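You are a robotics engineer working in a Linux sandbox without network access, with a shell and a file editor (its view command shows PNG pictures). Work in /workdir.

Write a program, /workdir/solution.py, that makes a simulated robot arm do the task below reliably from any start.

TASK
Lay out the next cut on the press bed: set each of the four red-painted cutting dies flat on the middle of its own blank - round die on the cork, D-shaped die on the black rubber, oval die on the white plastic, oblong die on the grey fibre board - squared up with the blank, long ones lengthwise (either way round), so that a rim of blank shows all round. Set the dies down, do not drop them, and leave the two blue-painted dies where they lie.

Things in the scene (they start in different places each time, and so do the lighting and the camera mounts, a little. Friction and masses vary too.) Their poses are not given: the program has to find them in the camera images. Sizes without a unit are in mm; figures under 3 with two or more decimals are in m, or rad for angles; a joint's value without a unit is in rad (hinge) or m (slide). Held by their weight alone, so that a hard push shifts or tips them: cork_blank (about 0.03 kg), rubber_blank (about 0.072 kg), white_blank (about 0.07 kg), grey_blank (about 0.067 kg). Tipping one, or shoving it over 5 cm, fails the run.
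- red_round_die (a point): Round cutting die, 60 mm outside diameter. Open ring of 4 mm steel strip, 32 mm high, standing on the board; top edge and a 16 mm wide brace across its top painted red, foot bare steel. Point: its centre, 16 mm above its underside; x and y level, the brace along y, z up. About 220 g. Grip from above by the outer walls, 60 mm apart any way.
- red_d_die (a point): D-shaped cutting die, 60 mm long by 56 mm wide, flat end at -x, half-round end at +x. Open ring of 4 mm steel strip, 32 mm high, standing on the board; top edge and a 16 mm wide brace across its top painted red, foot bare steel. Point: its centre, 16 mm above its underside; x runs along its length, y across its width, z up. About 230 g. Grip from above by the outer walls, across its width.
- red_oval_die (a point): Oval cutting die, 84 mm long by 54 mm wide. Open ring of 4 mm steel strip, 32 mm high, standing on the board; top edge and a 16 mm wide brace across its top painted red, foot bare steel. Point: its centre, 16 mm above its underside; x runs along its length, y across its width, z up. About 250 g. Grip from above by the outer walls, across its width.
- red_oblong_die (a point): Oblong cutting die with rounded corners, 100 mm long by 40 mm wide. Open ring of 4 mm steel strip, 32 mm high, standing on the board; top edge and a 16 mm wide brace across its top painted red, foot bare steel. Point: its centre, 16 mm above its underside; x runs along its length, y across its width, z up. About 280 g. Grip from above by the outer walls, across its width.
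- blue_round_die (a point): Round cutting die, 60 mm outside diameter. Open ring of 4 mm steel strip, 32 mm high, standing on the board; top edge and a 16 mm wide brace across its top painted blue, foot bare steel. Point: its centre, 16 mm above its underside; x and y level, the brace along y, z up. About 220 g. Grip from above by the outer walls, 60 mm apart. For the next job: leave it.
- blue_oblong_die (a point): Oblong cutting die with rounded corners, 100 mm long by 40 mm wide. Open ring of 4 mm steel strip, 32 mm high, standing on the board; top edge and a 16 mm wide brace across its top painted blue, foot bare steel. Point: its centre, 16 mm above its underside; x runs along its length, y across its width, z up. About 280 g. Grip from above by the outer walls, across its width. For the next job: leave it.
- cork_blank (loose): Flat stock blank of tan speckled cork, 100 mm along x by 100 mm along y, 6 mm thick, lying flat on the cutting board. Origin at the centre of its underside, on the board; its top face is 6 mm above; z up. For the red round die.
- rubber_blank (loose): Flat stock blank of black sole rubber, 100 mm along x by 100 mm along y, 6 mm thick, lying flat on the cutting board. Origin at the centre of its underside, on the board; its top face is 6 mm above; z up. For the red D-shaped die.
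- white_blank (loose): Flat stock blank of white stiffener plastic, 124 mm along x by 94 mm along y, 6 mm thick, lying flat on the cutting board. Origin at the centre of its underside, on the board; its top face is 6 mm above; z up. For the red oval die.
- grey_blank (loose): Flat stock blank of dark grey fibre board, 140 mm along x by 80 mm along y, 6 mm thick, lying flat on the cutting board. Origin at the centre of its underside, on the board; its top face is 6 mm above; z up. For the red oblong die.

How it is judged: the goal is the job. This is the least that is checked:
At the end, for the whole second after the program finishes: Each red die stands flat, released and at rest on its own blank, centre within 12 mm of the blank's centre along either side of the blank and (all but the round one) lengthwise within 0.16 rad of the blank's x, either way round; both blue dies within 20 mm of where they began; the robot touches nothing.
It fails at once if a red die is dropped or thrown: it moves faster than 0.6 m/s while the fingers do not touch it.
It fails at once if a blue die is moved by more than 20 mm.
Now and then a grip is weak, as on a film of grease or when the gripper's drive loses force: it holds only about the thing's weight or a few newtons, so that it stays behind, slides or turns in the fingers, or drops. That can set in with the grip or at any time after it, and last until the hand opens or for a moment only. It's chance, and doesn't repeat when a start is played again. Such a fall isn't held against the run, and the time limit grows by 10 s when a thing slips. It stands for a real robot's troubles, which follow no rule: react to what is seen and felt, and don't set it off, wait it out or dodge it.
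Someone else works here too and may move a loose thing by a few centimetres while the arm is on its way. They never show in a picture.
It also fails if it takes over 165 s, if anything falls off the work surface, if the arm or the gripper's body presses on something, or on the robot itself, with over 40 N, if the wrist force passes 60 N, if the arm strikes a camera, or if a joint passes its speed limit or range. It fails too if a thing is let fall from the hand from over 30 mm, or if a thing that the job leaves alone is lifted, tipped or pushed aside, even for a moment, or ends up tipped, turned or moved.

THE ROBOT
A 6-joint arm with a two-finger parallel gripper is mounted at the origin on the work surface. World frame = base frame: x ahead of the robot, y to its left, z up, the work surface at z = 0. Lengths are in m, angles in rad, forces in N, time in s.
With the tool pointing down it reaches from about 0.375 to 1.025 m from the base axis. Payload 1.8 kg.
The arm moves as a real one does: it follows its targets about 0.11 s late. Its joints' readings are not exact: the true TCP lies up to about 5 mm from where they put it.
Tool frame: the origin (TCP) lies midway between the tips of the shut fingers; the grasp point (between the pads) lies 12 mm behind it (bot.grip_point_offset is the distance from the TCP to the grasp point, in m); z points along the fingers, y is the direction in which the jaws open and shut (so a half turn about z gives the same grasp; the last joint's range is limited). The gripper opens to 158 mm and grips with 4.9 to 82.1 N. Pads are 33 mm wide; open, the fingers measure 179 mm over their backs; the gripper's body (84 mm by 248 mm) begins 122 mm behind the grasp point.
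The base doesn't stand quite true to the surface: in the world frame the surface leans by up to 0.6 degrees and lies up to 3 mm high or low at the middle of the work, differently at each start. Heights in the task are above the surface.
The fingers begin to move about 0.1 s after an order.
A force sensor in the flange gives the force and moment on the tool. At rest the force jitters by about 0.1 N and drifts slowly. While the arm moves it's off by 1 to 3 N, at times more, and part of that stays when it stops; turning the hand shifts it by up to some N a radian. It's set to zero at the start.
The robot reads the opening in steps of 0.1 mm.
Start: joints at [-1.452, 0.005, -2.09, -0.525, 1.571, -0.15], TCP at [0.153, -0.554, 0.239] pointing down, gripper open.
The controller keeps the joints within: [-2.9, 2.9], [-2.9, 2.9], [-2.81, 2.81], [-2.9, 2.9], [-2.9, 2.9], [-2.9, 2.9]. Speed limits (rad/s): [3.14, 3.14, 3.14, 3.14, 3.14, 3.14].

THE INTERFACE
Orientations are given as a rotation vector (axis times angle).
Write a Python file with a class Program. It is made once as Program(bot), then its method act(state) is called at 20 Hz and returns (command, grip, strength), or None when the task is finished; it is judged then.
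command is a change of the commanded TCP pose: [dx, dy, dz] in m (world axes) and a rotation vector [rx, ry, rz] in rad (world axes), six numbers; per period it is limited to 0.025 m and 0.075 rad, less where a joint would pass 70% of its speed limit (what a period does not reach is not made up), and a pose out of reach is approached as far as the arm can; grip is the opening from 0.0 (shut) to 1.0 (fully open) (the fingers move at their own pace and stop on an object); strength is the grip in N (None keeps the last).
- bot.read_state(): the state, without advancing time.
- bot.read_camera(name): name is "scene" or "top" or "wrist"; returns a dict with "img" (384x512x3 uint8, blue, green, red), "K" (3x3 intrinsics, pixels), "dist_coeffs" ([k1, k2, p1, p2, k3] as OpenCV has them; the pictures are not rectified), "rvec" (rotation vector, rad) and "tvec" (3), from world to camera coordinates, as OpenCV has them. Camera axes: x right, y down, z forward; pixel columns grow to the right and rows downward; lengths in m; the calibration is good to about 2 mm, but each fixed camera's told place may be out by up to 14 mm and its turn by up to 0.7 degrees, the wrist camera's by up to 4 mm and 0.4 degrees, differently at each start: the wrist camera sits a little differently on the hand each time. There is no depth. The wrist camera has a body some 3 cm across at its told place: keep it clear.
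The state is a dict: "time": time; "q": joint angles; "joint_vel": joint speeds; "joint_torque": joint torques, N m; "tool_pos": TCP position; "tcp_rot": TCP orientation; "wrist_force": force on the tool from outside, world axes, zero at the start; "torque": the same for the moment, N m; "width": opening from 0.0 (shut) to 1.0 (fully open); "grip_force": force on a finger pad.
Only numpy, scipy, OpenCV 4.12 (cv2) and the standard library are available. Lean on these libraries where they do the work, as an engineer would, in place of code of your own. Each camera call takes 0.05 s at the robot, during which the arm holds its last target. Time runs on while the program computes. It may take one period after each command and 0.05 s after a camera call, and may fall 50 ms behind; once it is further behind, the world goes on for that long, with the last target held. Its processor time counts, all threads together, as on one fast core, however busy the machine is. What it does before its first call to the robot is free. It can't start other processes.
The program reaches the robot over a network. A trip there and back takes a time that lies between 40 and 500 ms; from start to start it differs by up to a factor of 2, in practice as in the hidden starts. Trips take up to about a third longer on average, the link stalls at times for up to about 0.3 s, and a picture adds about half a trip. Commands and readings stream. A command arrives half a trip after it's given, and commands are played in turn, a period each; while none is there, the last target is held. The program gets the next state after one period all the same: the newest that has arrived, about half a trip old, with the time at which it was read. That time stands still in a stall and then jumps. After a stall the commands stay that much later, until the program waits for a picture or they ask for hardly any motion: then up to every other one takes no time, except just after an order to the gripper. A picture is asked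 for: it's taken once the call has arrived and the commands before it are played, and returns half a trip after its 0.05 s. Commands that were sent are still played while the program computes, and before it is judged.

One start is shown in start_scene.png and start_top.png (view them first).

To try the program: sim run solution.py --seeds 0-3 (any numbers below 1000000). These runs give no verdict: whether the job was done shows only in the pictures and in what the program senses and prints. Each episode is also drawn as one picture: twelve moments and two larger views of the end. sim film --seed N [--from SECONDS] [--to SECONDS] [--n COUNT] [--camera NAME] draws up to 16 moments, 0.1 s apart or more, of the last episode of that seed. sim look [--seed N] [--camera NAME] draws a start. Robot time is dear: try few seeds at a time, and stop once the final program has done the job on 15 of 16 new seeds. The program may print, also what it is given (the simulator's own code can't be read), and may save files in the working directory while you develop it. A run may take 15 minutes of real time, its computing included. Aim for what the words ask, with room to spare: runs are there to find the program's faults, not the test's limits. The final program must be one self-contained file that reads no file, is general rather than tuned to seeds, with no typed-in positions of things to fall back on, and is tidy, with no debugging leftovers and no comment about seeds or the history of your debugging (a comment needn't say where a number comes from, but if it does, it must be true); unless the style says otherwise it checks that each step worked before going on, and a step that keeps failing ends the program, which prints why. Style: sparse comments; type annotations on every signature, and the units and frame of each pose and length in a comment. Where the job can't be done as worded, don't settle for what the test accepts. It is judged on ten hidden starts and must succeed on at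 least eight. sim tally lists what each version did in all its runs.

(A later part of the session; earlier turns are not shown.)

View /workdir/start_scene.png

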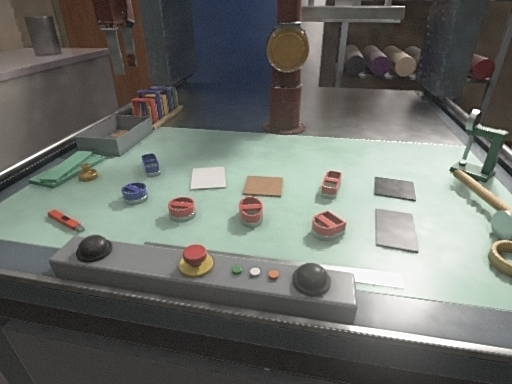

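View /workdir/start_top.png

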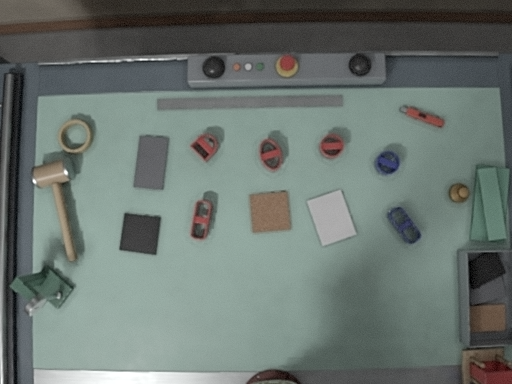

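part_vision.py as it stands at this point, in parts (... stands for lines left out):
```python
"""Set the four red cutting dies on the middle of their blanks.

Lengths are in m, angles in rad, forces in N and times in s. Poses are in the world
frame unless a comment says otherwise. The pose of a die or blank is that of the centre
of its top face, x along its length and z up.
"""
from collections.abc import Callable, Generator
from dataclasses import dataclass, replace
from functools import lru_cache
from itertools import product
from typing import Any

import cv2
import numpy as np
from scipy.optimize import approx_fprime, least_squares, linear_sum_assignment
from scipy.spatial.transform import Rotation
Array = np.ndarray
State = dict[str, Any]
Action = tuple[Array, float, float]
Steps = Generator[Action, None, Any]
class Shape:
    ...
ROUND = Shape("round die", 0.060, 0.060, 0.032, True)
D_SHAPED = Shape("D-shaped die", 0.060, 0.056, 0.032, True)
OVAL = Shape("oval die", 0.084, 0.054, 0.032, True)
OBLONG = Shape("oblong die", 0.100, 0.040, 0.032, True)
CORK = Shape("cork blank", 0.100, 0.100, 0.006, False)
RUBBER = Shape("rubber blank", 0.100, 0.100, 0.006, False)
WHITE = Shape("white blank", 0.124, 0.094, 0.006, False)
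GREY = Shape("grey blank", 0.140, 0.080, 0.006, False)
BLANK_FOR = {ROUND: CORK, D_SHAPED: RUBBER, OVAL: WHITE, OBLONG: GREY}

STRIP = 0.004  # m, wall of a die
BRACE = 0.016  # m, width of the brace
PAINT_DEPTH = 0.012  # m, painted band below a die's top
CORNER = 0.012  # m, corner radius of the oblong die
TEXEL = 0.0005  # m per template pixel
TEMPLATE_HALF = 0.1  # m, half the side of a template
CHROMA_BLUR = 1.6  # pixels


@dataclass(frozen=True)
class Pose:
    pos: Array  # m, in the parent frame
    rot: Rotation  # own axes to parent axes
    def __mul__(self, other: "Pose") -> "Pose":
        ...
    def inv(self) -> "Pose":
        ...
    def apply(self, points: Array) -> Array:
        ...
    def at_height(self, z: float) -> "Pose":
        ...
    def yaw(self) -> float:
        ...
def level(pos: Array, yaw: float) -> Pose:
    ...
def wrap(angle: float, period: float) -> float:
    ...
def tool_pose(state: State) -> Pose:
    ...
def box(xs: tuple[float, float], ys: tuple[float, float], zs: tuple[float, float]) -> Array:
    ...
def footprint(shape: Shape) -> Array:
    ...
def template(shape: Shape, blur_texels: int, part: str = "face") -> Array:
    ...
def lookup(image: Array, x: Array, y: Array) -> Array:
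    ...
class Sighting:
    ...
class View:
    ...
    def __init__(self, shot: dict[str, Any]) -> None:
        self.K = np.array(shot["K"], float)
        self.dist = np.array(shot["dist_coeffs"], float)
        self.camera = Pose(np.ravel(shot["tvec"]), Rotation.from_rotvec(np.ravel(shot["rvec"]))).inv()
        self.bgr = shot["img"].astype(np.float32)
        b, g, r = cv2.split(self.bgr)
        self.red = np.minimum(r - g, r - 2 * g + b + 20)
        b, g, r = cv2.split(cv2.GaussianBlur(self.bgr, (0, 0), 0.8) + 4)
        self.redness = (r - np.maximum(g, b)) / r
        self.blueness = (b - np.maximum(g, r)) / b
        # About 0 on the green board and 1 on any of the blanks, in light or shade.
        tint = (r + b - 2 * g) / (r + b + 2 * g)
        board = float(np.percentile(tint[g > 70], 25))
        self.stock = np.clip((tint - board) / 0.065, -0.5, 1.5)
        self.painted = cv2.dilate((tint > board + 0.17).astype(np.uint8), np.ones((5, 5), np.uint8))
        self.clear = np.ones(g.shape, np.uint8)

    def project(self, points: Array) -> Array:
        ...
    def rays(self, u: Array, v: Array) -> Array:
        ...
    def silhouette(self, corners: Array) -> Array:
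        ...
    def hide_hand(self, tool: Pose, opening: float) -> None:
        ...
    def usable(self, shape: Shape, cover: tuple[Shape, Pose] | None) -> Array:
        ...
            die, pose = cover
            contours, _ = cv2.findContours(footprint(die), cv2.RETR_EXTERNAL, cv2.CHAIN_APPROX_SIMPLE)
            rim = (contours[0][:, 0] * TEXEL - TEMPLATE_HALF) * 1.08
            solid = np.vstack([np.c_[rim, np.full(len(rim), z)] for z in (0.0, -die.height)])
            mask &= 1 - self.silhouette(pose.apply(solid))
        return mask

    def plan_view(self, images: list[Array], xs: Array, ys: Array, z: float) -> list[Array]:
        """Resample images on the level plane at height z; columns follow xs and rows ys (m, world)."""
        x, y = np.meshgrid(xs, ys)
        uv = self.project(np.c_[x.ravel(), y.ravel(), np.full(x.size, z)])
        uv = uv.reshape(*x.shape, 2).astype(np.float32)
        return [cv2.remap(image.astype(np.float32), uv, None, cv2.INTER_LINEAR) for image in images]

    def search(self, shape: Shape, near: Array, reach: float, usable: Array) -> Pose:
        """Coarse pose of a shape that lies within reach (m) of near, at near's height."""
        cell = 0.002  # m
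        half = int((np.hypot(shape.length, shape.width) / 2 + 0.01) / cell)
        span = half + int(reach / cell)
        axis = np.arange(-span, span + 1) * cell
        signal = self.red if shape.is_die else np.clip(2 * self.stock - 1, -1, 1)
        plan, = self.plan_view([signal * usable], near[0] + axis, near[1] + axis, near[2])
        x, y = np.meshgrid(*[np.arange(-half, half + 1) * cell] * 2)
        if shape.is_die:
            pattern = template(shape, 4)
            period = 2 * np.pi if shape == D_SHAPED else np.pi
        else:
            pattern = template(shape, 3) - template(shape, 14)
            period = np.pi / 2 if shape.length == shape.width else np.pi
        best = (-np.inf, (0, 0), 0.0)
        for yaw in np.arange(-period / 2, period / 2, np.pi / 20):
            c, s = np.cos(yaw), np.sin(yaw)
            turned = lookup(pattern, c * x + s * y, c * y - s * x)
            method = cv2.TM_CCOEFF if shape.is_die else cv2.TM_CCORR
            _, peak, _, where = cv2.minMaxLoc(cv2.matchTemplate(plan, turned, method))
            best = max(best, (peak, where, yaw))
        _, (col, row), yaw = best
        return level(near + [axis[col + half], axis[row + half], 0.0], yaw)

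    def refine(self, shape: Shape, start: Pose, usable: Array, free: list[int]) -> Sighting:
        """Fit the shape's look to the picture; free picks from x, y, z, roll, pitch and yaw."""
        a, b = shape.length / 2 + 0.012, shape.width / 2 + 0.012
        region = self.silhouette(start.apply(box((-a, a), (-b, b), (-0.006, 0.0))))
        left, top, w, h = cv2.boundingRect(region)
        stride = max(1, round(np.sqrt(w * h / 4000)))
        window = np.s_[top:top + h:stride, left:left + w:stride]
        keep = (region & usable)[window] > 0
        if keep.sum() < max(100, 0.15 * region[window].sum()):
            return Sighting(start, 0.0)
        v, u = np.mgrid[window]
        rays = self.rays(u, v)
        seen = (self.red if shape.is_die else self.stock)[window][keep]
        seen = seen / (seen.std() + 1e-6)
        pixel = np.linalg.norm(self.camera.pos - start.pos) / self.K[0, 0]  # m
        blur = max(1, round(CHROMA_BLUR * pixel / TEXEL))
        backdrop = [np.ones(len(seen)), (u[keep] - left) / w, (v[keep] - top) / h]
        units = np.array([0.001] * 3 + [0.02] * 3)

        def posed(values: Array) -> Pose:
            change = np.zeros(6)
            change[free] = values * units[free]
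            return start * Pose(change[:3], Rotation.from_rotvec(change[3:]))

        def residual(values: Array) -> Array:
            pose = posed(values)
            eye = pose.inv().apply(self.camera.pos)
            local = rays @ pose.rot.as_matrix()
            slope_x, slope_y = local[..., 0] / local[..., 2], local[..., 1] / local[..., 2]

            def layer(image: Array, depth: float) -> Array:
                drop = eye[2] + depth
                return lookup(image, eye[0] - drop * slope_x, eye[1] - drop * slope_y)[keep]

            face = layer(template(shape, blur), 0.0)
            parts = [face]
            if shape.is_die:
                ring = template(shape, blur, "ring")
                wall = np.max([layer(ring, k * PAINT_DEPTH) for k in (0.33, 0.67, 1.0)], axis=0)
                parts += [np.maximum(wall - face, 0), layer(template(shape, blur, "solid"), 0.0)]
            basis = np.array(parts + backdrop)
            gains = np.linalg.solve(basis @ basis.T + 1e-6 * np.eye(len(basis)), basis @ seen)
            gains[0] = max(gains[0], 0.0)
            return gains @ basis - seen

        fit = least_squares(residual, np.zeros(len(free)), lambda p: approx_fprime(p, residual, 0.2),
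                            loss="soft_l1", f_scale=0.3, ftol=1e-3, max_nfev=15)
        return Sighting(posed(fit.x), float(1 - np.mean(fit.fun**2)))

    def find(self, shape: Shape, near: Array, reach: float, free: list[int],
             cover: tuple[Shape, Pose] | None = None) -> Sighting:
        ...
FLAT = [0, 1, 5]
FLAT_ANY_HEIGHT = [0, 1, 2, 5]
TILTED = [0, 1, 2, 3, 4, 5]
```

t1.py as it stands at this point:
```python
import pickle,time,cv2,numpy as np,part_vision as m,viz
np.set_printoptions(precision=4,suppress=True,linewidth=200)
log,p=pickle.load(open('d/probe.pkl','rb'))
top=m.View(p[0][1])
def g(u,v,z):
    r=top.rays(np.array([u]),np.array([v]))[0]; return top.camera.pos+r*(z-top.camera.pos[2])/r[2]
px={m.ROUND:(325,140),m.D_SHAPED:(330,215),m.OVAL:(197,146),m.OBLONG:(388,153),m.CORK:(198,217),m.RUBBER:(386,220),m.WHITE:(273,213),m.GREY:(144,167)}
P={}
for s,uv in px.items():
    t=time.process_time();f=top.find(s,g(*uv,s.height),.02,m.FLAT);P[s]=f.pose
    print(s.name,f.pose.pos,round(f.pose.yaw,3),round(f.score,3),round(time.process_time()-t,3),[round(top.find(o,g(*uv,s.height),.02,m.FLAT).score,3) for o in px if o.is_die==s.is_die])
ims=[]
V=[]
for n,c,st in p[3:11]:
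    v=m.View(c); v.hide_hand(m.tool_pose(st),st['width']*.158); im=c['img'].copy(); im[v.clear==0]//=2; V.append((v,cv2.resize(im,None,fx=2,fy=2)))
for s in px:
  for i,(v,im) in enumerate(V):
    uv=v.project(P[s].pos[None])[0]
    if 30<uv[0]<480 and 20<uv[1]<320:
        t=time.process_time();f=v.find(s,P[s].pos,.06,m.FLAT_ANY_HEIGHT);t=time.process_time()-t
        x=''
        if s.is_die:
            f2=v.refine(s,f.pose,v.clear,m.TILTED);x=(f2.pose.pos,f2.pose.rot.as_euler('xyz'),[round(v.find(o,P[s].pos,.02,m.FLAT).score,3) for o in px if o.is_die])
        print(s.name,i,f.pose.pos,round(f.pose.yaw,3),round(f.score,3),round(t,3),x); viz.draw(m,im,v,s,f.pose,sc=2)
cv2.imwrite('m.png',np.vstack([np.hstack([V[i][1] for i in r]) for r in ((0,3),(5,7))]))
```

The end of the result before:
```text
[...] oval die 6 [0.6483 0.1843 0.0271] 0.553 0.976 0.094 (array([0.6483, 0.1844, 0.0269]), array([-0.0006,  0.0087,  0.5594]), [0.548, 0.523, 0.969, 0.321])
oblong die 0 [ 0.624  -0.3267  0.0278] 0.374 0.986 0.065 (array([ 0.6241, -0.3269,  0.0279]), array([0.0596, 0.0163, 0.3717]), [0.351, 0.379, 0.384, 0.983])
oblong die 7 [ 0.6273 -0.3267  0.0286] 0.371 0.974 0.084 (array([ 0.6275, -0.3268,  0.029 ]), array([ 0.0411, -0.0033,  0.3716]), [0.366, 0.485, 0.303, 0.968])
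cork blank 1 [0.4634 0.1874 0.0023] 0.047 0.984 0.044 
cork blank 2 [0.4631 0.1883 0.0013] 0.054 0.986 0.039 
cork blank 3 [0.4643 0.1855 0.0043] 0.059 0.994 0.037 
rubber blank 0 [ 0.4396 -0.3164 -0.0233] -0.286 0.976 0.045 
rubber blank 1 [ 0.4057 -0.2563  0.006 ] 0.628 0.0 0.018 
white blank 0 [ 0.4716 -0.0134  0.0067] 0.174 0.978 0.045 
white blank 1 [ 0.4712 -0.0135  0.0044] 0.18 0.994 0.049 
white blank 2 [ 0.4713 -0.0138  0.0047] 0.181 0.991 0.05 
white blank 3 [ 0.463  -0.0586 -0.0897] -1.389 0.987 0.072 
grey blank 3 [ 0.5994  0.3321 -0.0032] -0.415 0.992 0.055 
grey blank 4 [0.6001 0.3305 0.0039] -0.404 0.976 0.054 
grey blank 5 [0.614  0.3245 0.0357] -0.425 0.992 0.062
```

```bash
cd /workdir; python3 - <<'E'
s=open('part_vision.py').read()
s=s.replace("CHROMA_BLUR = 1.6","CHROMA_BLUR = 1.7")
s=s[:s.index("\nFLAT = [")]
s=s.replace("CHROMA_BLUR = 1.7  # pixels\n","""CHROMA_BLUR = 1.7  # pixels

# What a fit may vary, of x, y, z, roll, pitch, yaw and the apparent spread of the outline.
FLAT = [0, 1, 5]
BLANK_FIT = [0, 1, 5, 6]
DIE_FIT = [0, 1, 2, 5]
HELD_FIT = [0, 1, 2, 4, 5]
TILTED_FIT = [0, 1, 2, 3, 4, 5]
MIN_SCORE = 0.85

WORK_X = (0.33, 0.80)  # m, world: the part of the board that is searched
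WORK_Y = (-0.48, 0.48)  # m, world
""")
s=s.replace('"""Fit the shape\'s look to the picture; free picks from x, y, z, roll, pitch and yaw."""','"""Fit the shape\'s look to the picture, varying only the free parameters."""')
s=s.replace("units = np.array([0.001] * 3 + [0.02] * 3)","units = np.array([0.001] * 3 + [0.02] * 3 + [0.001])")
s=s.replace("""        def posed(values: Array) -> Pose:
            change = np.zeros(6)
            change[free] = values * units[free]
            return start * Pose(change[:3], Rotation.from_rotvec(change[3:]))
""","""        def unpack(values: Array) -> tuple[Pose, float]:
            change = np.zeros(7)
            change[free] = values * units[free]
            spread = float(np.clip(change[6], -0.005, 0.005))  # m
            return start * Pose(change[:3], Rotation.from_rotvec(change[3:6])), spread
""")
s=s.replace("pose = posed(values)","pose, spread = unpack(values)")
s=s.replace("return lookup(image, eye[0] - drop * slope_x, eye[1] - drop * slope_y)[keep]","""return lookup(image, (eye[0] - drop * slope_x) / (1 + 2 * spread / shape.length),
                              (eye[1] - drop * slope_y) / (1 + 2 * spread / shape.width))[keep]""")
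s=s.replace("Sighting(posed(fit.x),","Sighting(unpack(fit.x)[0],")
s=s.rstrip()+'''

    def blobs(self, mask: Array, z: float, thinnest: float, areas: tuple[float, float]) -> list[Array]:
        """Centres (m, world) of the mask's patches in the work area whose area (m^2) is in range."""
        cell = 0.0025  # m
        xs, ys = (np.arange(low - 0.08, high + 0.08, cell) for low, high in (WORK_X, WORK_Y))
        plan = (self.plan_view([mask], xs, ys, z)[0] > 0.5).astype(np.uint8)
        plan = cv2.morphologyEx(plan, cv2.MORPH_CLOSE, np.ones((3, 3), np.uint8))
        size = max(1, int(thinnest / cell)) | 1
        plan = cv2.morphologyEx(plan, cv2.MORPH_OPEN, cv2.getStructuringElement(cv2.MORPH_ELLIPSE, (size, size)))
        centres = []
        for contour in cv2.findContours(plan, cv2.RETR_EXTERNAL, cv2.CHAIN_APPROX_SIMPLE)[0]:
            hull = cv2.convexHull(contour)
            (col, row), _, _ = cv2.minAreaRect(hull)
            x, y = xs[0] + col * cell, ys[0] + row * cell
            if (areas[0] < cv2.contourArea(hull) * cell**2 < areas[1]
                    and WORK_X[0] < x < WORK_X[1] and WORK_Y[0] < y < WORK_Y[1]):
                centres.append(np.array([x, y, z]))
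        return centres

    def colour_misfit(self, blank: Shape, pose: Pose) -> float:
        """Cork is the only warm-coloured blank; the others differ in shape."""
        a, b = 0.45 * blank.length, 0.45 * blank.width
        face = self.silhouette(pose.apply(box((-a, a), (-b, b), (0.0, 0.0)))) & (1 - self.painted)
        warm = face.any() and np.median(self.redness[face > 0]) > 0.12
        return 0.5 * float(warm != (blank == CORK))

    def survey(self) -> dict[Shape, Pose]:
        """Find the red dies and the blanks in a picture of the whole board."""
        found: dict[Shape, Pose] = {}

        def assign(shapes: list[Shape], fits: list[list[Sighting]]) -> None:
            scores = np.array([[fit.score for fit in row] for row in fits]).reshape(-1, len(shapes))
            for row, col in zip(*linear_sum_assignment(scores, maximize=True)):
                if scores[row, col] > 0.7:
                    found[shapes[col]] = fits[row][col].pose

        dies, blanks = list(BLANK_FOR), list(BLANK_FOR.values())
        spots = self.blobs((self.redness > 0.15) & (self.red > 35), ROUND.height, 0.0, (0.0012, 0.012))
        assign(dies, [[self.find(die, spot, 0.02, FLAT) for die in dies] for spot in spots])
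        fits = []
        for spot in self.blobs(self.stock > 0.5, CORK.height, 0.04, (0.006, 0.022)):
            cover = min(found.items(), key=lambda item: float(np.linalg.norm(item[1].pos - spot)), default=None)
            row = [self.find(blank, spot, 0.03, BLANK_FIT, cover) for blank in blanks]
            fits.append([Sighting(fit.pose, fit.score - self.colour_misfit(blank, fit.pose))
                         for blank, fit in zip(blanks, row)])
        assign(blanks, fits)
        return found

    def blue_dies(self) -> list[Array]:
        return self.blobs(self.blueness > 0.15, ROUND.height, 0.0, (0.0012, 0.012))
'''
s=s.replace("from dataclasses import dataclass, replace","from dataclasses import dataclass")
open('part_vision.py','w').write(s)
E
cat > part_ctrl.py <<'E'


MAX_OPENING = 0.158  # m
PERIOD = 0.05  # s
GRIP_FORCE = 45.0  # N
GRIP_DEPTH = 0.021  # m from a die's top down to the fingertips
TRAVEL_HEIGHT = 0.072  # m, fingertips above the board
HIGH_LOOK = 0.19  # m, fingertips above the board
MIN_RADIUS = 0.39  # m from the base axis
SPEED = 0.40  # m/s
ACCELERATION = 0.8  # m/s^2
TURN_SPEED = 1.2  # rad/s
TOUCH_SPEED = 0.010  # m/s
TOUCH_FORCE = 4.0  # N
BUMP_FORCE = 12.0  # N
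PLACE_TOLERANCE = (0.004, 0.05)  # m, rad
REVIEW_TOLERANCE = (0.007, 0.09)  # m, rad
MAX_TRIES = 5
DOWN = Rotation.from_euler("x", np.pi)


class Setback(Exception):
    """A step did not work, but may at another try."""


class GiveUp(Exception):
    """The job cannot be finished."""


def bezier(points: Array, u: Array) -> Array:
    """Cubic curves through control points (..., 4, n), sampled at u."""
    return np.stack([(1 - u)**3, 3 * u * (1 - u)**2, 3 * u**2 * (1 - u), u**3], axis=-1) @ points


def ease(steps: int) -> Array:
    t = np.linspace(0, 1, steps + 1)
    return t**3 * (10 - 15 * t + 6 * t**2)


def detour(start: Array, end: Array, obstacles: list[tuple[Array, float, float]]) -> Array:
    """Control points (m, world) of a short path clear of obstacles given as (centre, radius, weight)."""
    along = end - start
    side = np.cross([0.0, 0.0, 1.0], along) / max(float(np.linalg.norm(along[:2])), 0.05)
    bends = list(product((0.0, 1 / 3), np.linspace(-0.24, 0.24, 13)))
    inner = np.array([[start + a * along + b * side, end - c * along + d * side]
                      for (a, b), (c, d) in product(bends, bends)])
    curves = np.concatenate([np.broadcast_to(start, (len(inner), 1, 3)), inner,
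                             np.broadcast_to(end, (len(inner), 1, 3))], axis=1)
    xy = bezier(curves, np.linspace(0, 1, 30))[..., :2]
    lengths = np.linalg.norm(np.diff(xy, axis=1), axis=2)
    xy = xy[:, 1:]
    risk = 1e3 * np.maximum(MIN_RADIUS - np.linalg.norm(xy, axis=2), 0)
    risk += 1e3 * np.maximum(xy[..., 0] - (WORK_X[1] - 0.07), 0)
    risk += 1e3 * np.maximum(abs(xy[..., 1]) - (WORK_Y[1] - 0.07), 0)
    for centre, radius, weight in obstacles:
        risk += weight * np.maximum(1 - np.linalg.norm(xy - centre[:2], axis=2) / radius, 0)**2
    return inner[np.argmin((lengths * (1 + risk)).sum(axis=1))]


def hand_yaw(yaw: float, period: float, at: Array, current: float) -> float:
    """Of the yaws a period apart, the one nearest to current that suits the wrist at position at."""
    bearing = np.arctan2(at[1], at[0])
    options = [yaw + k * period for k in range(-4, 5)]
    return min((y for y in options if abs(y - bearing) < 1.9), key=lambda y: abs(y - current) + 0.5 * abs(y - bearing))


def hand_pose(pos: Array, yaw: float) -> Pose:
    return Pose(np.array(pos, float), Rotation.from_euler("z", yaw) * DOWN)


def within_reach(pos: Array) -> Array:
    stretch = max(1.0, MIN_RADIUS / float(np.linalg.norm(pos[:2])))
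    return pos * [stretch, stretch, 1.0]


def misplacement(die: Shape, die_pose: Pose, blank_pose: Pose) -> tuple[float, float]:
    """Distance (m) and turn (rad) of a die from the middle and the length of its blank."""
    turn = 0.0 if die == ROUND else abs(wrap(die_pose.yaw - blank_pose.yaw, np.pi))
    return float(np.linalg.norm((die_pose.pos - blank_pose.pos)[:2])), turn


class Arm:
    """Smooth moves and gripper orders, as generators of one command per period."""

    def __init__(self, bot: Any) -> None:
        self.bot = bot
        self.state: State = bot.read_state()
        self.target = tool_pose(self.state)  # commanded TCP pose
        self.opening = MAX_OPENING  # m, commanded
        self.held: Shape | None = None

    @property
    def width(self) -> float:
        return float(self.state["width"]) * MAX_OPENING

    @property
    def lost_hold(self) -> bool:
        return self.held is not None and self.width < self.held.width - 0.012

    def step(self, pose: Pose) -> Action:
        command = np.r_[pose.pos - self.target.pos, (pose.rot * self.target.rot.inv()).as_rotvec()]
        self.target = pose
        return command, min(self.opening / MAX_OPENING, 1.0), GRIP_FORCE

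    def pause(self, seconds: float) -> Steps:
        for _ in range(round(seconds / PERIOD)):
            yield self.step(self.target)

    def wait_until(self, done: Callable[[], bool], seconds: float) -> Steps:
        for _ in range(round(seconds / PERIOD)):
            if done():
                return True
            yield self.step(self.target)
        return done()

    def move(self, goal: Pose, via: Array | None = None, speed: float = SPEED,
             stop: Callable[[], bool] | None = None) -> Steps:
        """Move the TCP to goal; returns False if stop, or the loss of the held die, cut the move short."""
        start = self.target
        points = np.linspace(start.pos, goal.pos, 4)
        if via is not None:
            points[1:3] = via
        # Yaw is taken the plain way round, which keeps the last joint within its range.
        swing = goal.yaw - start.yaw
        tilt = (Rotation.from_euler("z", -swing) * goal.rot * start.rot.inv()).as_rotvec()
        path = bezier(points, ease(50))
        turn = abs(swing) + float(np.linalg.norm(tilt))
        seconds = max(50 * np.linalg.norm(np.diff(path, axis=0), axis=1).max() / speed,
                      50 * np.sqrt(np.linalg.norm(np.diff(path, 2, axis=0), axis=1).max() / ACCELERATION),
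                      1.875 * turn / TURN_SPEED, 1.2 * np.sqrt(turn), 0.3)
        progress = ease(int(np.ceil(seconds / PERIOD)))

        def pose_at(u: float) -> Pose:
            rot = Rotation.from_euler("z", u * swing) * Rotation.from_rotvec(u * tilt) * start.rot
            return Pose(bezier(points, np.array(u)), rot)

        for last, u in zip(progress, progress[1:]):
            if stop and stop():
                return False
            if self.lost_hold:
                for coasted in last + (u - last) * np.cumsum([0.8, 0.6, 0.4, 0.2]):
                    yield self.step(pose_at(min(coasted, 1.0)))
                return False
            yield self.step(pose_at(u))
        return True

    def settle(self) -> Steps:
        """Wait until the readings show the arm at rest after all commands sent so far."""
        yield from self.pause(0.3)
        yield from self.wait_until(lambda: np.abs(self.state["joint_vel"]).max() < 0.01
                                   and np.linalg.norm(self.state["tool_pos"] - self.target.pos) < 0.002, 1.2)

    def look(self) -> Steps:
        yield from self.pause(0.35)
        view = View(self.bot.read_camera("wrist"))
        self.state = self.bot.read_state()
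        view.hide_hand(tool_pose(self.state), self.width)
        return view

    def push_detector(self, force: float) -> Callable[[], bool]:
        """A test for the upward force on the tool having grown by force (N) since now."""
        rest = float(self.state["wrist_force"][2])
        return lambda: self.state["wrist_force"][2] - rest > force

    def touch_down(self, floor: float) -> Steps:
        """Creep down until the hand is borne up, but no lower than floor (m, world z of the TCP)."""
        touched = self.push_detector(TOUCH_FORCE)
        while self.target.pos[2] > floor and not (touched() or self.lost_hold):
            yield self.step(self.target.at_height(self.target.pos[2] - TOUCH_SPEED * PERIOD))
        if not (yield from self.wait_until(lambda: touched() or self.lost_hold, 1.0)) or self.lost_hold:
            return False
        yield from self.move(self.target.at_height(max(self.state["tool_pos"][2] - 0.0005, self.target.pos[2])))
        return True

    def grasp(self, die: Shape) -> Steps:
        self.opening = 0.0
        widths: list[float] = []

        def closed() -> bool:
            widths.append(self.width)
            return len(widths) > 4 and np.ptp(widths[-4:]) < 0.0004 and self.width < die.width + 0.006

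        yield from self.wait_until(closed, 3.0)
        if abs(self.width - die.width) > 0.005:
            raise Setback(f"the fingers closed to {self.width * 1000:.0f} mm, not to its width")
        self.held = die

    def release(self, opening: float) -> Steps:
        self.held = None
        self.opening = opening
        if not (yield from self.wait_until(lambda: self.width > opening - 0.012, 3.0)):
            raise GiveUp("the gripper does not open")


class Program:
    def __init__(self, bot: Any) -> None:
        cv2.setNumThreads(1)
        self.bot = bot
        self.arm = Arm(bot)
        self.home = self.arm.target
        self.poses: dict[Shape, Pose] = {}
        self.blue: list[Array] = []  # m, world
        self.board_points: list[Array] = []  # m, world: measured points of the board's surface
        self.steps = self.run()

    def act(self, state: State) -> Action | None:
        self.arm.state = state
        return next(self.steps, None)

    def run(self) -> Steps:
        try:
            yield from self.survey()
            todo = list(BLANK_FOR)
            for _ in range(3):
                yield from self.leave_home()
                while todo:
                    die = min(todo, key=lambda d: float(np.linalg.norm(self.poses[d].pos - self.arm.target.pos)))
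                    yield from self.lay(die)
                    todo.remove(die)
                yield from self.go_home()
                yield from self.survey()
                todo = [die for die in BLANK_FOR if not self.in_place(die, REVIEW_TOLERANCE)]
                if not todo:
                    print("Done: all four red dies stand on their blanks.")
                    return
            raise GiveUp("still out of place: " + ", ".join(die.name for die in todo))
        except GiveUp as why:
            print(f"Stopped: {why}.")

    def survey(self) -> Steps:
        wanted = [*BLANK_FOR, *BLANK_FOR.values()]
        for _ in range(3):
            view = View(self.bot.read_camera("top"))
            found = view.survey()
            if len(found) == len(wanted):
                for shape, pose in found.items():
                    self.remember(shape, pose)
                self.blue = view.blue_dies()
                return
            yield from self.arm.pause(0.2)
        raise GiveUp("cannot find the " + ", the ".join(shape.name for shape in wanted if shape not in found))

    def remember(self, shape: Shape, pose: Pose) -> None:
        """Keep a pose. A square blank has no length to see, so its side nearest the last one is taken."""
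        if not shape.is_die and shape.length == shape.width:
            last = self.poses[shape].yaw if shape in self.poses else 0.0
            pose = level(pose.pos, last + wrap(pose.yaw - last, np.pi / 2))
        self.poses[shape] = pose

    def in_place(self, die: Shape, tolerance: tuple[float, float]) -> bool:
        shift, turn = misplacement(die, self.poses[die], self.poses[BLANK_FOR[die]])
        print(f"{die.name}: {shift * 1000:.1f} mm and {turn:.3f} rad from the middle of the {BLANK_FOR[die].name}")
        return shift < tolerance[0] and turn < tolerance[1]

    def board_height(self, at: Array) -> float:
        """World z (m) of the board, from a plane through the measured points that leans little."""
        points = np.reshape(self.board_points, (-1, 3))
        rows = np.c_[np.ones(len(points)), points[:, :2] - at[:2]]
        return float(np.linalg.solve(rows.T @ rows + np.diag([0.05, 0.06, 0.06]), rows.T @ points[:, 2])[0])

    def above(self, pos: Array, height: float) -> Array:
        return np.array([pos[0], pos[1], self.board_height(pos) + height])

    def gateway(self) -> Pose:
        """TCP pose at the edge of the work area, between it and the home pose."""
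        return hand_pose(np.array([np.mean(WORK_X), WORK_Y[0] + 0.15, HIGH_LOOK]), -0.3)

    def leave_home(self) -> Steps:
        arm = self.arm
        yield from arm.move(self.gateway())
        yield from arm.settle()
        # At the start the arm rests a little off its commanded pose; a move takes that up.
        arm.target = tool_pose(arm.state)

    def go_home(self) -> Steps:
        arm = self.arm
        corner = self.gateway().pos
        yield from arm.move(self.home, np.array([arm.target.at_height(self.home.pos[2]).pos, corner + [0, -0.05, 0.1]]))
        yield from arm.pause(0.2)

    def lay(self, die: Shape) -> Steps:
        for _ in range(MAX_TRIES):
            try:
                held = yield from self.pick(die)
                yield from self.place(die, held)
                yield from self.inspect(die)
                return
            except Setback as why:
                print(f"{die.name}: {why}")
                yield from self.back_off(die)
        raise GiveUp(f"the {die.name} is not in place after {MAX_TRIES} tries")

    def back_off(self, die: Shape) -> Steps:
        arm = self.arm
        if arm.held or arm.opening == 0.0:
            yield from arm.release(die.width + 0.024)
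        yield from arm.move(hand_pose(self.above(arm.target.pos, TRAVEL_HEIGHT), arm.target.yaw))

    def sight_die(self, view: View, die: Shape, reach: float) -> Pose | None:
        near = self.above(self.poses[die].pos, die.height + 0.002)
        fit = view.find(die, near, reach, DIE_FIT)
        if 0.6 < fit.score < 0.95:
            fit = view.refine(die, fit.pose, view.clear, TILTED_FIT)
        if fit.score < MIN_SCORE or abs(fit.pose.pos[2] - near[2]) > 0.02:
            return None
        if die in (ROUND, D_SHAPED):
            twin = D_SHAPED if die == ROUND else ROUND
            if view.find(twin, fit.pose.pos, 0.006, FLAT).score > fit.score:
                return None
        self.remember(die, fit.pose)
        return fit.pose

    def sight_blank(self, view: View, die: Shape, die_pose: Pose, top: float, reach: float) -> Pose | None:
        blank = BLANK_FOR[die]
        fit = view.find(blank, self.poses[blank].at_height(top).pos, reach, BLANK_FIT, (die, die_pose))
        if fit.score < MIN_SCORE or view.colour_misfit(blank, fit.pose):
            return None
        self.remember(blank, fit.pose)
        return self.poses[blank]

    def search_for(self, die: Shape) -> Steps:
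        """Look for a die from higher up, and failing that with the overhead camera."""
        arm = self.arm
        arm.opening = MAX_OPENING
        yield from arm.move(hand_pose(within_reach(self.above(self.poses[die].pos, HIGH_LOOK)), arm.target.yaw))
        if not self.sight_die((yield from arm.look()), die, 0.16):
            yield from self.go_home()
            yield from self.survey()
            yield from self.leave_home()

    def finger_room(self, view: View, die: Shape, grip: Pose) -> float:
        """Widest gap (m) on each side of the die at which the fingers miss every other die."""
        paint = ((view.redness > 0.35) | (view.blueness > 0.25)) & (view.clear > 0)
        own = view.usable(BLANK_FOR[die], (die, self.poses[die])) & 0
        for gap in (0.016, 0.010, 0.005):
            lanes = own.copy()
            for side in (-1, 1):
                ys = (side * (die.width / 2 + 0.008), side * (die.width / 2 + gap + 0.014))
                lanes |= view.silhouette(grip.apply(box((-0.019, 0.019), ys, (-GRIP_DEPTH, -GRIP_DEPTH))))
            if (paint & (lanes > 0)).sum() < 25:
                return gap
        return 0.0

    def pick(self, die: Shape) -> Steps:
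        """Grasp and lift a die; returns its pose in the tool frame."""
        arm = self.arm
        arm.opening = die.width + 0.07
        hover = TRAVEL_HEIGHT
        for _ in range(6):
            pose = self.poses[die]
            yaw = hand_yaw(pose.yaw, np.pi, pose.pos, arm.target.yaw)
            yield from arm.move(hand_pose(self.above(pose.pos, hover), yaw))
            view = yield from arm.look()
            seen = self.sight_die(view, die, 0.07)
            if not seen:
                yield from self.search_for(die)
                hover = TRAVEL_HEIGHT
                continue
            grip = hand_pose(seen.pos - [0, 0, GRIP_DEPTH], hand_yaw(seen.yaw, np.pi, seen.pos, yaw))
            gap = self.finger_room(view, die, grip)
            if not gap:
                raise Setback("there is no room for the fingers beside it")
            lined_up = np.linalg.norm((grip.pos - arm.target.pos)[:2]) < 0.004 and abs(grip.yaw - yaw) < 0.08
            ready = lined_up and arm.width < die.width + 2 * gap + 0.003
            arm.opening = die.width + 2 * gap
            if ready:
                break
            hover = seen.pos[2] - self.board_height(seen.pos) + 0.02
        else:
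            raise Setback("cannot line up over it")
        if all(np.linalg.norm((self.poses[blank].pos - seen.pos)[:2]) > 0.11 for blank in BLANK_FOR.values()):
            self.board_points.append(seen.pos - [0, 0, die.height])
        bumped = arm.push_detector(BUMP_FORCE)
        yield from arm.move(grip, speed=0.06, stop=bumped)
        yield from arm.wait_until(lambda: bumped() or abs(arm.state["tool_pos"][2] - grip.pos[2]) < 0.003, 1.5)
        if bumped():
            raise Setback("the fingers met something on the way down")
        yield from arm.grasp(die)
        yield from arm.move(arm.target.at_height(self.board_height(seen.pos) + TRAVEL_HEIGHT))
        self.check_hold(die, seen.pos)
        return grip.inv() * level(seen.pos, seen.yaw)

    def check_hold(self, die: Shape, lies_near: Array | None = None) -> None:
        if self.arm.lost_hold:
            where = self.arm.state["tool_pos"] if lies_near is None else lies_near
            self.poses[die] = hand_pose(where, self.arm.target.yaw)
            raise Setback("it slipped out of the fingers")

    def sight_held(self, view: View, die: Shape, held: Pose) -> Pose:
        """The pose of the held die in the tool frame, given where it last was."""
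        tool = tool_pose(self.arm.state)
        fit = view.refine(die, tool * held, view.clear, HELD_FIT)
        if fit.score < 0.93:
            upright = view.search(die, (tool * held).pos, 0.03, view.clear)
            upright = level(upright.pos, (tool * held).yaw)
            fit = max([fit] + [view.refine(die, upright * Pose(np.zeros(3), Rotation.from_euler("y", pitch)),
                                           view.clear, HELD_FIT) for pitch in (-0.6, -0.25, 0.0, 0.25, 0.6)],
                      key=lambda sighting: sighting.score)
        return tool.inv() * fit.pose if fit.score > 0.75 else held

    def tool_for(self, die: Shape, held: Pose, clearance: float) -> Pose:
        """TCP pose that holds the die level, clearance (m) over the middle of its blank."""
        blank = BLANK_FOR[die]
        pose = self.poses[blank]
        centre = self.above(pose.pos, blank.height + die.height + clearance)
        upright = Pose(np.zeros(3), DOWN) * held
        period = np.pi / 2 if die == ROUND else np.pi
        yaw = hand_yaw(pose.yaw - upright.yaw, period, pose.pos, self.arm.target.yaw)
        lean = upright.rot.apply([0.0, 0.0, 1.0])
        pitch = float(np.arctan2(lean[0], lean[2]))
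        pitch = float(np.clip(pitch, -0.5, 0.5)) if abs(pitch) > 0.1 else 0.0
        rot = Rotation.from_euler("ZY", [yaw, -pitch]) * DOWN
        return Pose(centre - rot.apply(held.pos), rot)

    def carry(self, die: Shape, goal: Pose) -> Steps:
        """Carry the die round the other dies rather than over them."""
        others = [(self.poses[other].pos, (die.length + other.length) / 2 + 0.03, 40.0)
                  for other in BLANK_FOR if other != die]
        blue = [(centre, (die.length + OBLONG.length) / 2 + 0.03, 120.0) for centre in self.blue]
        yield from self.arm.move(goal, detour(self.arm.target.pos, goal.pos, others + blue))
        self.check_hold(die)

    def place(self, die: Shape, held: Pose) -> Steps:
        arm, blank = self.arm, BLANK_FOR[die]
        origin = arm.target
        # From a little behind the blank, the camera sees it past the die.
        over = self.tool_for(die, held, 0.0)
        behind = within_reach(over.apply(np.array([-0.04, 0.0, 0.0])))
        yield from self.carry(die, hand_pose(self.above(behind, TRAVEL_HEIGHT), over.yaw))
        clearance = 0.010  # m
        for attempt in range(6):
            view = yield from arm.look()
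            self.check_hold(die)
            held = self.sight_held(view, die, held)
            top = self.board_height(self.poses[blank].pos) + blank.height
            if self.sight_blank(view, die, tool_pose(arm.state) * held, top, 0.07):
                goal = self.tool_for(die, held, clearance)
                lined_up = (np.linalg.norm(goal.pos - arm.target.pos) < 0.005
                            and (goal.rot * arm.target.rot.inv()).magnitude() < 0.08)
                via = np.array([(arm.target.pos + goal.pos) / 2, goal.pos])
                via[:, 2] = np.maximum(arm.target.pos[2], goal.pos[2])
                yield from arm.move(goal, None if lined_up else via)
                if lined_up:
                    break
            else:
                yield from arm.move(arm.target.at_height(top + TRAVEL_HEIGHT))
                back = within_reach(arm.target.apply(np.array([-0.03, 0.0, 0.0])))
                yield from arm.move(Pose(back, arm.target.rot))
            self.check_hold(die)
        else:
            yield from self.carry(die, origin)
            yield from self.set_down(die, self.board_height(origin.pos))
            raise Setback(f"cannot line it up over the {blank.name}")
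        self.poses[die] = level((arm.target * held).pos, (arm.target * held).yaw)
        yield from self.set_down(die, arm.target.pos[2] - clearance - 0.012)

    def set_down(self, die: Shape, floor: float) -> Steps:
        arm = self.arm
        landed = yield from arm.touch_down(floor)
        self.check_hold(die)
        if not landed:
            raise GiveUp(f"the {die.name} finds nothing to stand on")
        yield from arm.release(die.width + 0.03)

    def inspect(self, die: Shape) -> Steps:
        arm, blank = self.arm, BLANK_FOR[die]
        yield from arm.move(hand_pose(self.above(arm.target.pos, TRAVEL_HEIGHT), arm.target.yaw))
        arm.opening = MAX_OPENING
        view = yield from arm.look()
        pose = self.sight_die(view, die, 0.04)
        if not pose or not self.sight_blank(view, die, pose, pose.pos[2] - die.height, 0.04):
            raise Setback(f"cannot see it on the {blank.name}")
        if not self.in_place(die, PLACE_TOLERANCE):
            raise Setback("it is not yet on the middle of its blank")
        self.board_points.append(pose.pos - [0, 0, die.height + blank.height])
E
cat > part_dev.py <<'E'


import pickle, os, time as _t
np.set_printoptions(precision=4,suppress=True,linewidth=200)
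_REC={'pics':[],'log':[],'fits':[]}
_P=Program; _ref=View.refine
def _r(self,shape,start,usable,free):
    f=_ref(self,shape,start,usable,free)
    _REC['fits'].append((len(_REC['pics'])-1,shape.name,f.pose.pos,f.pose.rot.as_quat(),f.score,free))
    return f
View.refine=_r
class _Bot:
    def __init__(s,b): s.b=b
    def read_state(s): return s.b.read_state()
    def read_camera(s,n):
        c=s.b.read_camera(n); _REC['pics'].append((n,c,s.b.read_state(),s.p.arm.target.pos)); return c
class Program(_P):
    def __init__(s,bot):
        b=_Bot(bot); b.p=s; super().__init__(b)
    def act(s,st):
        try: a=super().act(st)
        except Exception:
            import traceback; traceback.print_exc(); print(traceback.format_exc()); a=None
        g=s.steps; names=[]
        while g is not None and hasattr(g,'gi_code'): names.append(g.gi_code.co_name); g=g.gi_yieldfrom
        _REC['log'].append((st,s.arm.target.pos,s.arm.target.yaw,s.arm.opening,'/'.join(names[1:])))
        if a is None:
            n=f"d/r{_t.time_ns()//10**6%10**9}.pkl"; pickle.dump(_REC,open(n,'wb')); print(n)
        return a
E
cat > mk.sh <<'E'
cat part_vision.py part_ctrl.py > solution.py; cat solution.py part_dev.py > dev.py
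E
sh mk.sh; cat > t2.py <<'E'
import pickle,time,cv2,numpy as np,solution as m
np.set_printoptions(precision=4,suppress=True,linewidth=200)
log,p=pickle.load(open('d/probe.pkl','rb'))
for f in [None]+[f'pics/look_{i}.png' for i in range(2,7)]+['start_top.png']:
    c=dict(p[0][1])
    if f: c['img']=cv2.imread(f)
    t=time.process_time(); v=m.View(c); r=v.survey(); print(f,round(time.process_time()-t,2),v.blue_dies())
    print('   ',[(k.name[:6],q.pos[:2].round(3).tolist(),round(q.yaw,2)) for k,q in r.items()])
E
OMP_NUM_THREADS=1 python3 t2.py
```

```text
None 1.68 [array([0.4313, 0.3513, 0.032 ]), array([0.6308, 0.036 , 0.032 ])]
    [('round ', [0.655, -0.141], 1.02), ('grey b', [0.596, 0.343], -0.42), ('cork b', [0.46, 0.199], 0.06), ('white ', [0.467, -0.0], 0.18), ('rubber', [0.441, -0.301], -0.28)]
pics/look_2.png 0.75 [array([0.6247, 0.344 , 0.032 ]), array([0.6563, 0.2025, 0.032 ])]
    [('grey b', [0.475, 0.203], -0.27), ('cork b', [0.634, 0.005], -0.16), ('rubber', [0.467, -0.132], 0.07), ('white ', [0.597, -0.297], 0.23)]
pics/look_3.png 0.94 [array([0.67  , 0.1738, 0.032 ]), array([ 0.6007, -0.3117,  0.032 ])]
    [('oblong', [0.434, -0.35], -0.14), ('grey b', [0.64, 0.324], -0.37), ('white ', [0.492, 0.17], 0.38), ('rubber', [0.649, -0.002], -0.35), ('cork b', [0.493, -0.018], -0.11)]
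pics/look_4.png 0.96 [array([0.4625, 0.3588, 0.032 ])]
    [('round ', [0.458, -0.164], -0.43), ('rubber', [0.615, 0.33], -0.07), ('white ', [0.654, 0.172], 0.1), ('cork b', [0.63, -0.009], -0.1), ('grey b', [0.599, -0.302], -0.37)]
pics/look_5.png 0.74 [array([0.6344, 0.3381, 0.032 ]), array([ 0.462 , -0.1537,  0.032 ])]
    [('rubber', [0.451, 0.365], -0.35), ('white ', [0.656, 0.189], 0.36), ('grey b', [0.665, 0.001], -0.11), ('cork b', [0.458, -0.304], -0.13)]
pics/look_6.png 0.61 [array([0.4337, 0.3563, 0.032 ])]
    [('grey b', [0.629, 0.02], -0.3), ('cork b', [0.471, -0.138], -0.02), ('white ', [0.428, -0.319], 0.31)]
start_top.png 1.36 [array([ 0.5925, -0.3037,  0.032 ]), array([ 0.4284, -0.3415,  0.032 ])]
    [('D-shap', [0.647, 0.174], -0.81), ('round ', [0.639, -0.158], 0.06), ('rubber', [0.419, 0.354], -0.14), ('grey b', [0.609, 0.325], -0.11), ('cork b', [0.471, 0.008], 0.07), ('white ', [0.452, -0.155], 0.31)]
```

```bash
cd /workdir; cat > t3.py <<'E'
import cv2,numpy as np
rows=[]
for i in (2,4,5,6):
    im=cv2.imread(f'pics/look_{i}.png')[100:270,90:440]
    b,g,r=cv2.split(cv2.GaussianBlur(im.astype(np.float32),(0,0),.8)+4)
    tint=(r+b-2*g)/(r+b+2*g); bd=np.percentile(tint[g>70],25); t=tint-bd
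    o=np.zeros_like(im); o[t>.04]=80; o[t>.09]=(0,160,0); o[t>.11]=(0,255,255); o[t>.14]=(0,0,255); o[t>.17]=255
    bl=(b-np.maximum(g,r))/b; o2=np.zeros_like(im); o2[bl>.05]=80;o2[bl>.1]=(0,160,0);o2[bl>.15]=255
    print(bd); rows.append(np.hstack([im,o,o2]))
cv2.imwrite('m.png',cv2.resize(np.vstack(rows),None,fx=1.9,fy=1.9,interpolation=0))
E
python3 t3.py
```

View /workdir/m.png

```text
-0.046071343
-0.04699122
-0.049718425
-0.04688672
```

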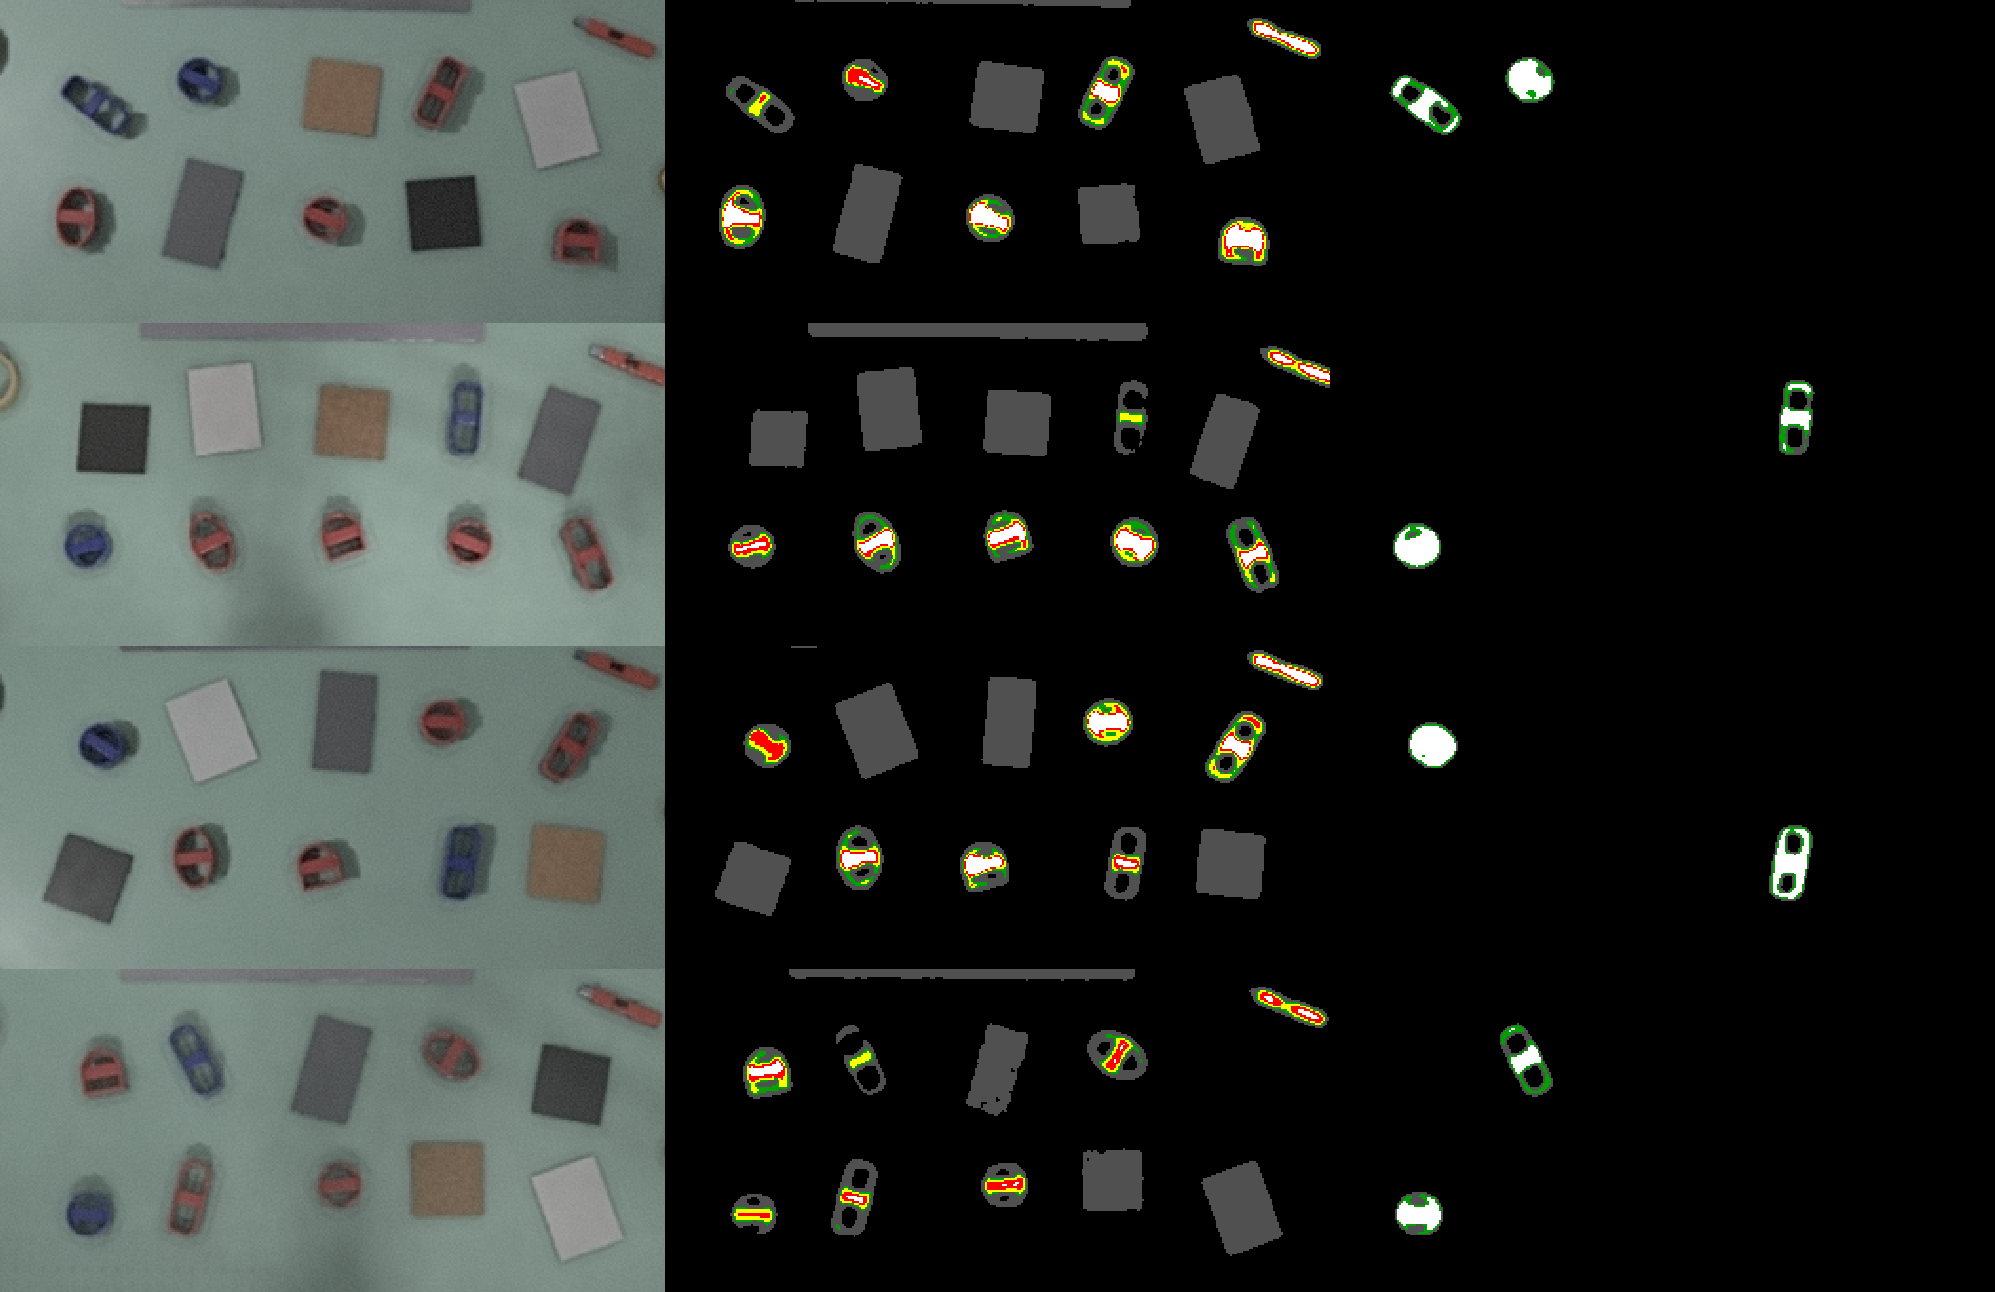

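```bash
cd /workdir; python3 - <<'E'
s=open('part_vision.py').read()
s=s.replace("(tint - board) / 0.065","(tint - board) / 0.055")
s=s.replace("""        self.painted = cv2.dilate((tint > board + 0.17).astype(np.uint8), np.ones((5, 5), np.uint8))
""","""        self.red_paint = (tint > board + 0.1) & (r > b)
        self.painted = cv2.dilate((tint > board + 0.13).astype(np.uint8), np.ones((5, 5), np.uint8))
""")
s=s.replace("def blobs(self, mask: Array,","def blobs(self, signal: Array,")
s=s.replace("of the mask's patches in the work area whose area (m^2) is in range.","of the patches where a 0-to-1 signal stands out, if their area (m^2) is in range.")
s=s.replace("""        plan = (self.plan_view([mask], xs, ys, z)[0] > 0.5).astype(np.uint8)
""","""        plan = cv2.blur(self.plan_view(signal, xs, ys, z), (3, 3))
        plan = (cv2.morphologyEx(plan, cv2.MORPH_TOPHAT, np.ones((61, 61), np.uint8)) > 0.5).astype(np.uint8)
""")
s=s.replace("def plan_view(self, images: list[Array], xs: Array, ys: Array, z: float) -> list[Array]:","def plan_view(self, image: Array, xs: Array, ys: Array, z: float) -> Array:").replace("Resample images on","Resample an image on")
s=s.replace("return [cv2.remap(image.astype(np.float32), uv, None, cv2.INTER_LINEAR) for image in images]","return cv2.remap(image.astype(np.float32), uv, None, cv2.INTER_LINEAR)")
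s=s.replace("plan, = self.plan_view([signal * usable],","plan = self.plan_view(signal * usable,")
s=s.replace("self.blobs((self.redness > 0.15) & (self.red > 35), ROUND.height, 0.0, (0.0012, 0.012))","self.blobs(self.red_paint, ROUND.height, 0.0, (0.0002, 0.012))")
s=s.replace("self.blobs(self.stock > 0.5, CORK.height, 0.04, (0.006, 0.022))","self.blobs(self.stock, CORK.height, 0.04, (0.006, 0.022))")
s=s.replace("self.blobs(self.blueness > 0.15, ROUND.height, 0.0, (0.0012, 0.012))","self.blobs(self.blueness > 0.09, ROUND.height, 0.0, (0.0004, 0.012))")
s=s.replace("self.find(die, spot, 0.02, FLAT)","self.find(die, spot, 0.025, FLAT)")
open('part_vision.py','w').write(s)
E
sh mk.sh; OMP_NUM_THREADS=1 python3 t2.py
```

```text
None 1.87 [array([0.4313, 0.3525, 0.032 ]), array([0.6306, 0.0356, 0.032 ])]
    [('oval d', [0.645, 0.198], 0.56), ('round ', [0.655, -0.141], 1.02), ('D-shap', [0.46, -0.153], -0.74), ('oblong', [0.617, -0.313], 0.36), ('grey b', [0.596, 0.343], -0.42), ('cork b', [0.46, 0.199], 0.05), ('white ', [0.467, -0.0], 0.18), ('rubber', [0.441, -0.301], -0.28)]
pics/look_2.png 1.67 [array([0.6276, 0.3473, 0.032 ]), array([0.6575, 0.2013, 0.032 ])]
    [('oval d', [0.472, 0.375], -0.11), ('round ', [0.464, 0.032], -0.41), ('oblong', [0.634, -0.131], -0.49), ('D-shap', [0.427, -0.315], -0.12), ('grey b', [0.475, 0.203], -0.27), ('cork b', [0.634, 0.005], -0.16), ('rubber', [0.467, -0.132], 0.07), ('white ', [0.597, -0.297], 0.23)]
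pics/look_3.png 1.39 [array([0.6737, 0.1741, 0.032 ]), array([ 0.6013, -0.3112,  0.032 ])]
    [('oval d', [0.47, 0.342], 0.51), ('D-shap', [0.467, -0.173], 0.0), ('round ', [0.668, -0.176], 0.41), ('oblong', [0.434, -0.35], -0.14), ('grey b', [0.64, 0.324], -0.37), ('white ', [0.492, 0.17], 0.38), ('rubber', [0.649, -0.002], -0.35), ('cork b', [0.493, -0.018], -0.11)]
pics/look_4.png 1.44 [array([0.4625, 0.3588, 0.032 ]), array([ 0.63  , -0.1654,  0.032 ])]
    [('oval d', [0.465, 0.187], 0.43), ('D-shap', [0.472, 0.009], 0.29), ('round ', [0.458, -0.164], -0.43), ('oblong', [0.437, -0.329], 0.35), ('rubber', [0.615, 0.33], -0.07), ('white ', [0.654, 0.172], 0.1), ('cork b', [0.63, -0.009], -0.1), ('grey b', [0.599, -0.302], -0.37)]
pics/look_5.png 1.49 [array([0.6325, 0.3375, 0.032 ]), array([ 0.4624, -0.1533,  0.032 ])]
    [('oval d', [0.476, 0.211], 0.08), ('D-shap', [0.463, 0.041], 0.22), ('round ', [0.657, -0.135], -0.03), ('oblong', [0.619, -0.312], -0.6), ('rubber', [0.451, 0.365], -0.35), ('white ', [0.656, 0.189], 0.36), ('grey b', [0.665, 0.001], -0.11), ('cork b', [0.458, -0.304], -0.14)]
pics/look_6.png 1.19 [array([0.4337, 0.3563, 0.032 ]), array([0.68  , 0.2289, 0.032 ]), array([0.6303, 0.2008, 0.032 ])]
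    [('D-shap', [0.631, 0.34], 0.15), ('oblong', [0.453, 0.217], -0.27), ('round ', [0.466, 0.012], 0.06), ('oval d', [0.642, -0.148], 1.02), ('grey b', [0.629, 0.02], -0.3), ('cork b', [0.471, -0.138], -0.02), ('white ', [0.428, -0.319], 0.31)]
start_top.png 1.46 [array([ 0.5925, -0.3025,  0.032 ]), array([ 0.4279, -0.3406,  0.032 ])]
    [('oblong', [0.453, 0.188], -0.19), ('D-shap', [0.647, 0.174], -0.81), ('oval d', [0.62, 0.003], 0.28), ('round ', [0.639, -0.158], 0.05), ('rubber', [0.419, 0.354], -0.14), ('grey b', [0.609, 0.325], -0.11), ('cork b', [0.471, 0.008], 0.07), ('white ', [0.452, -0.155], 0.31)]
```

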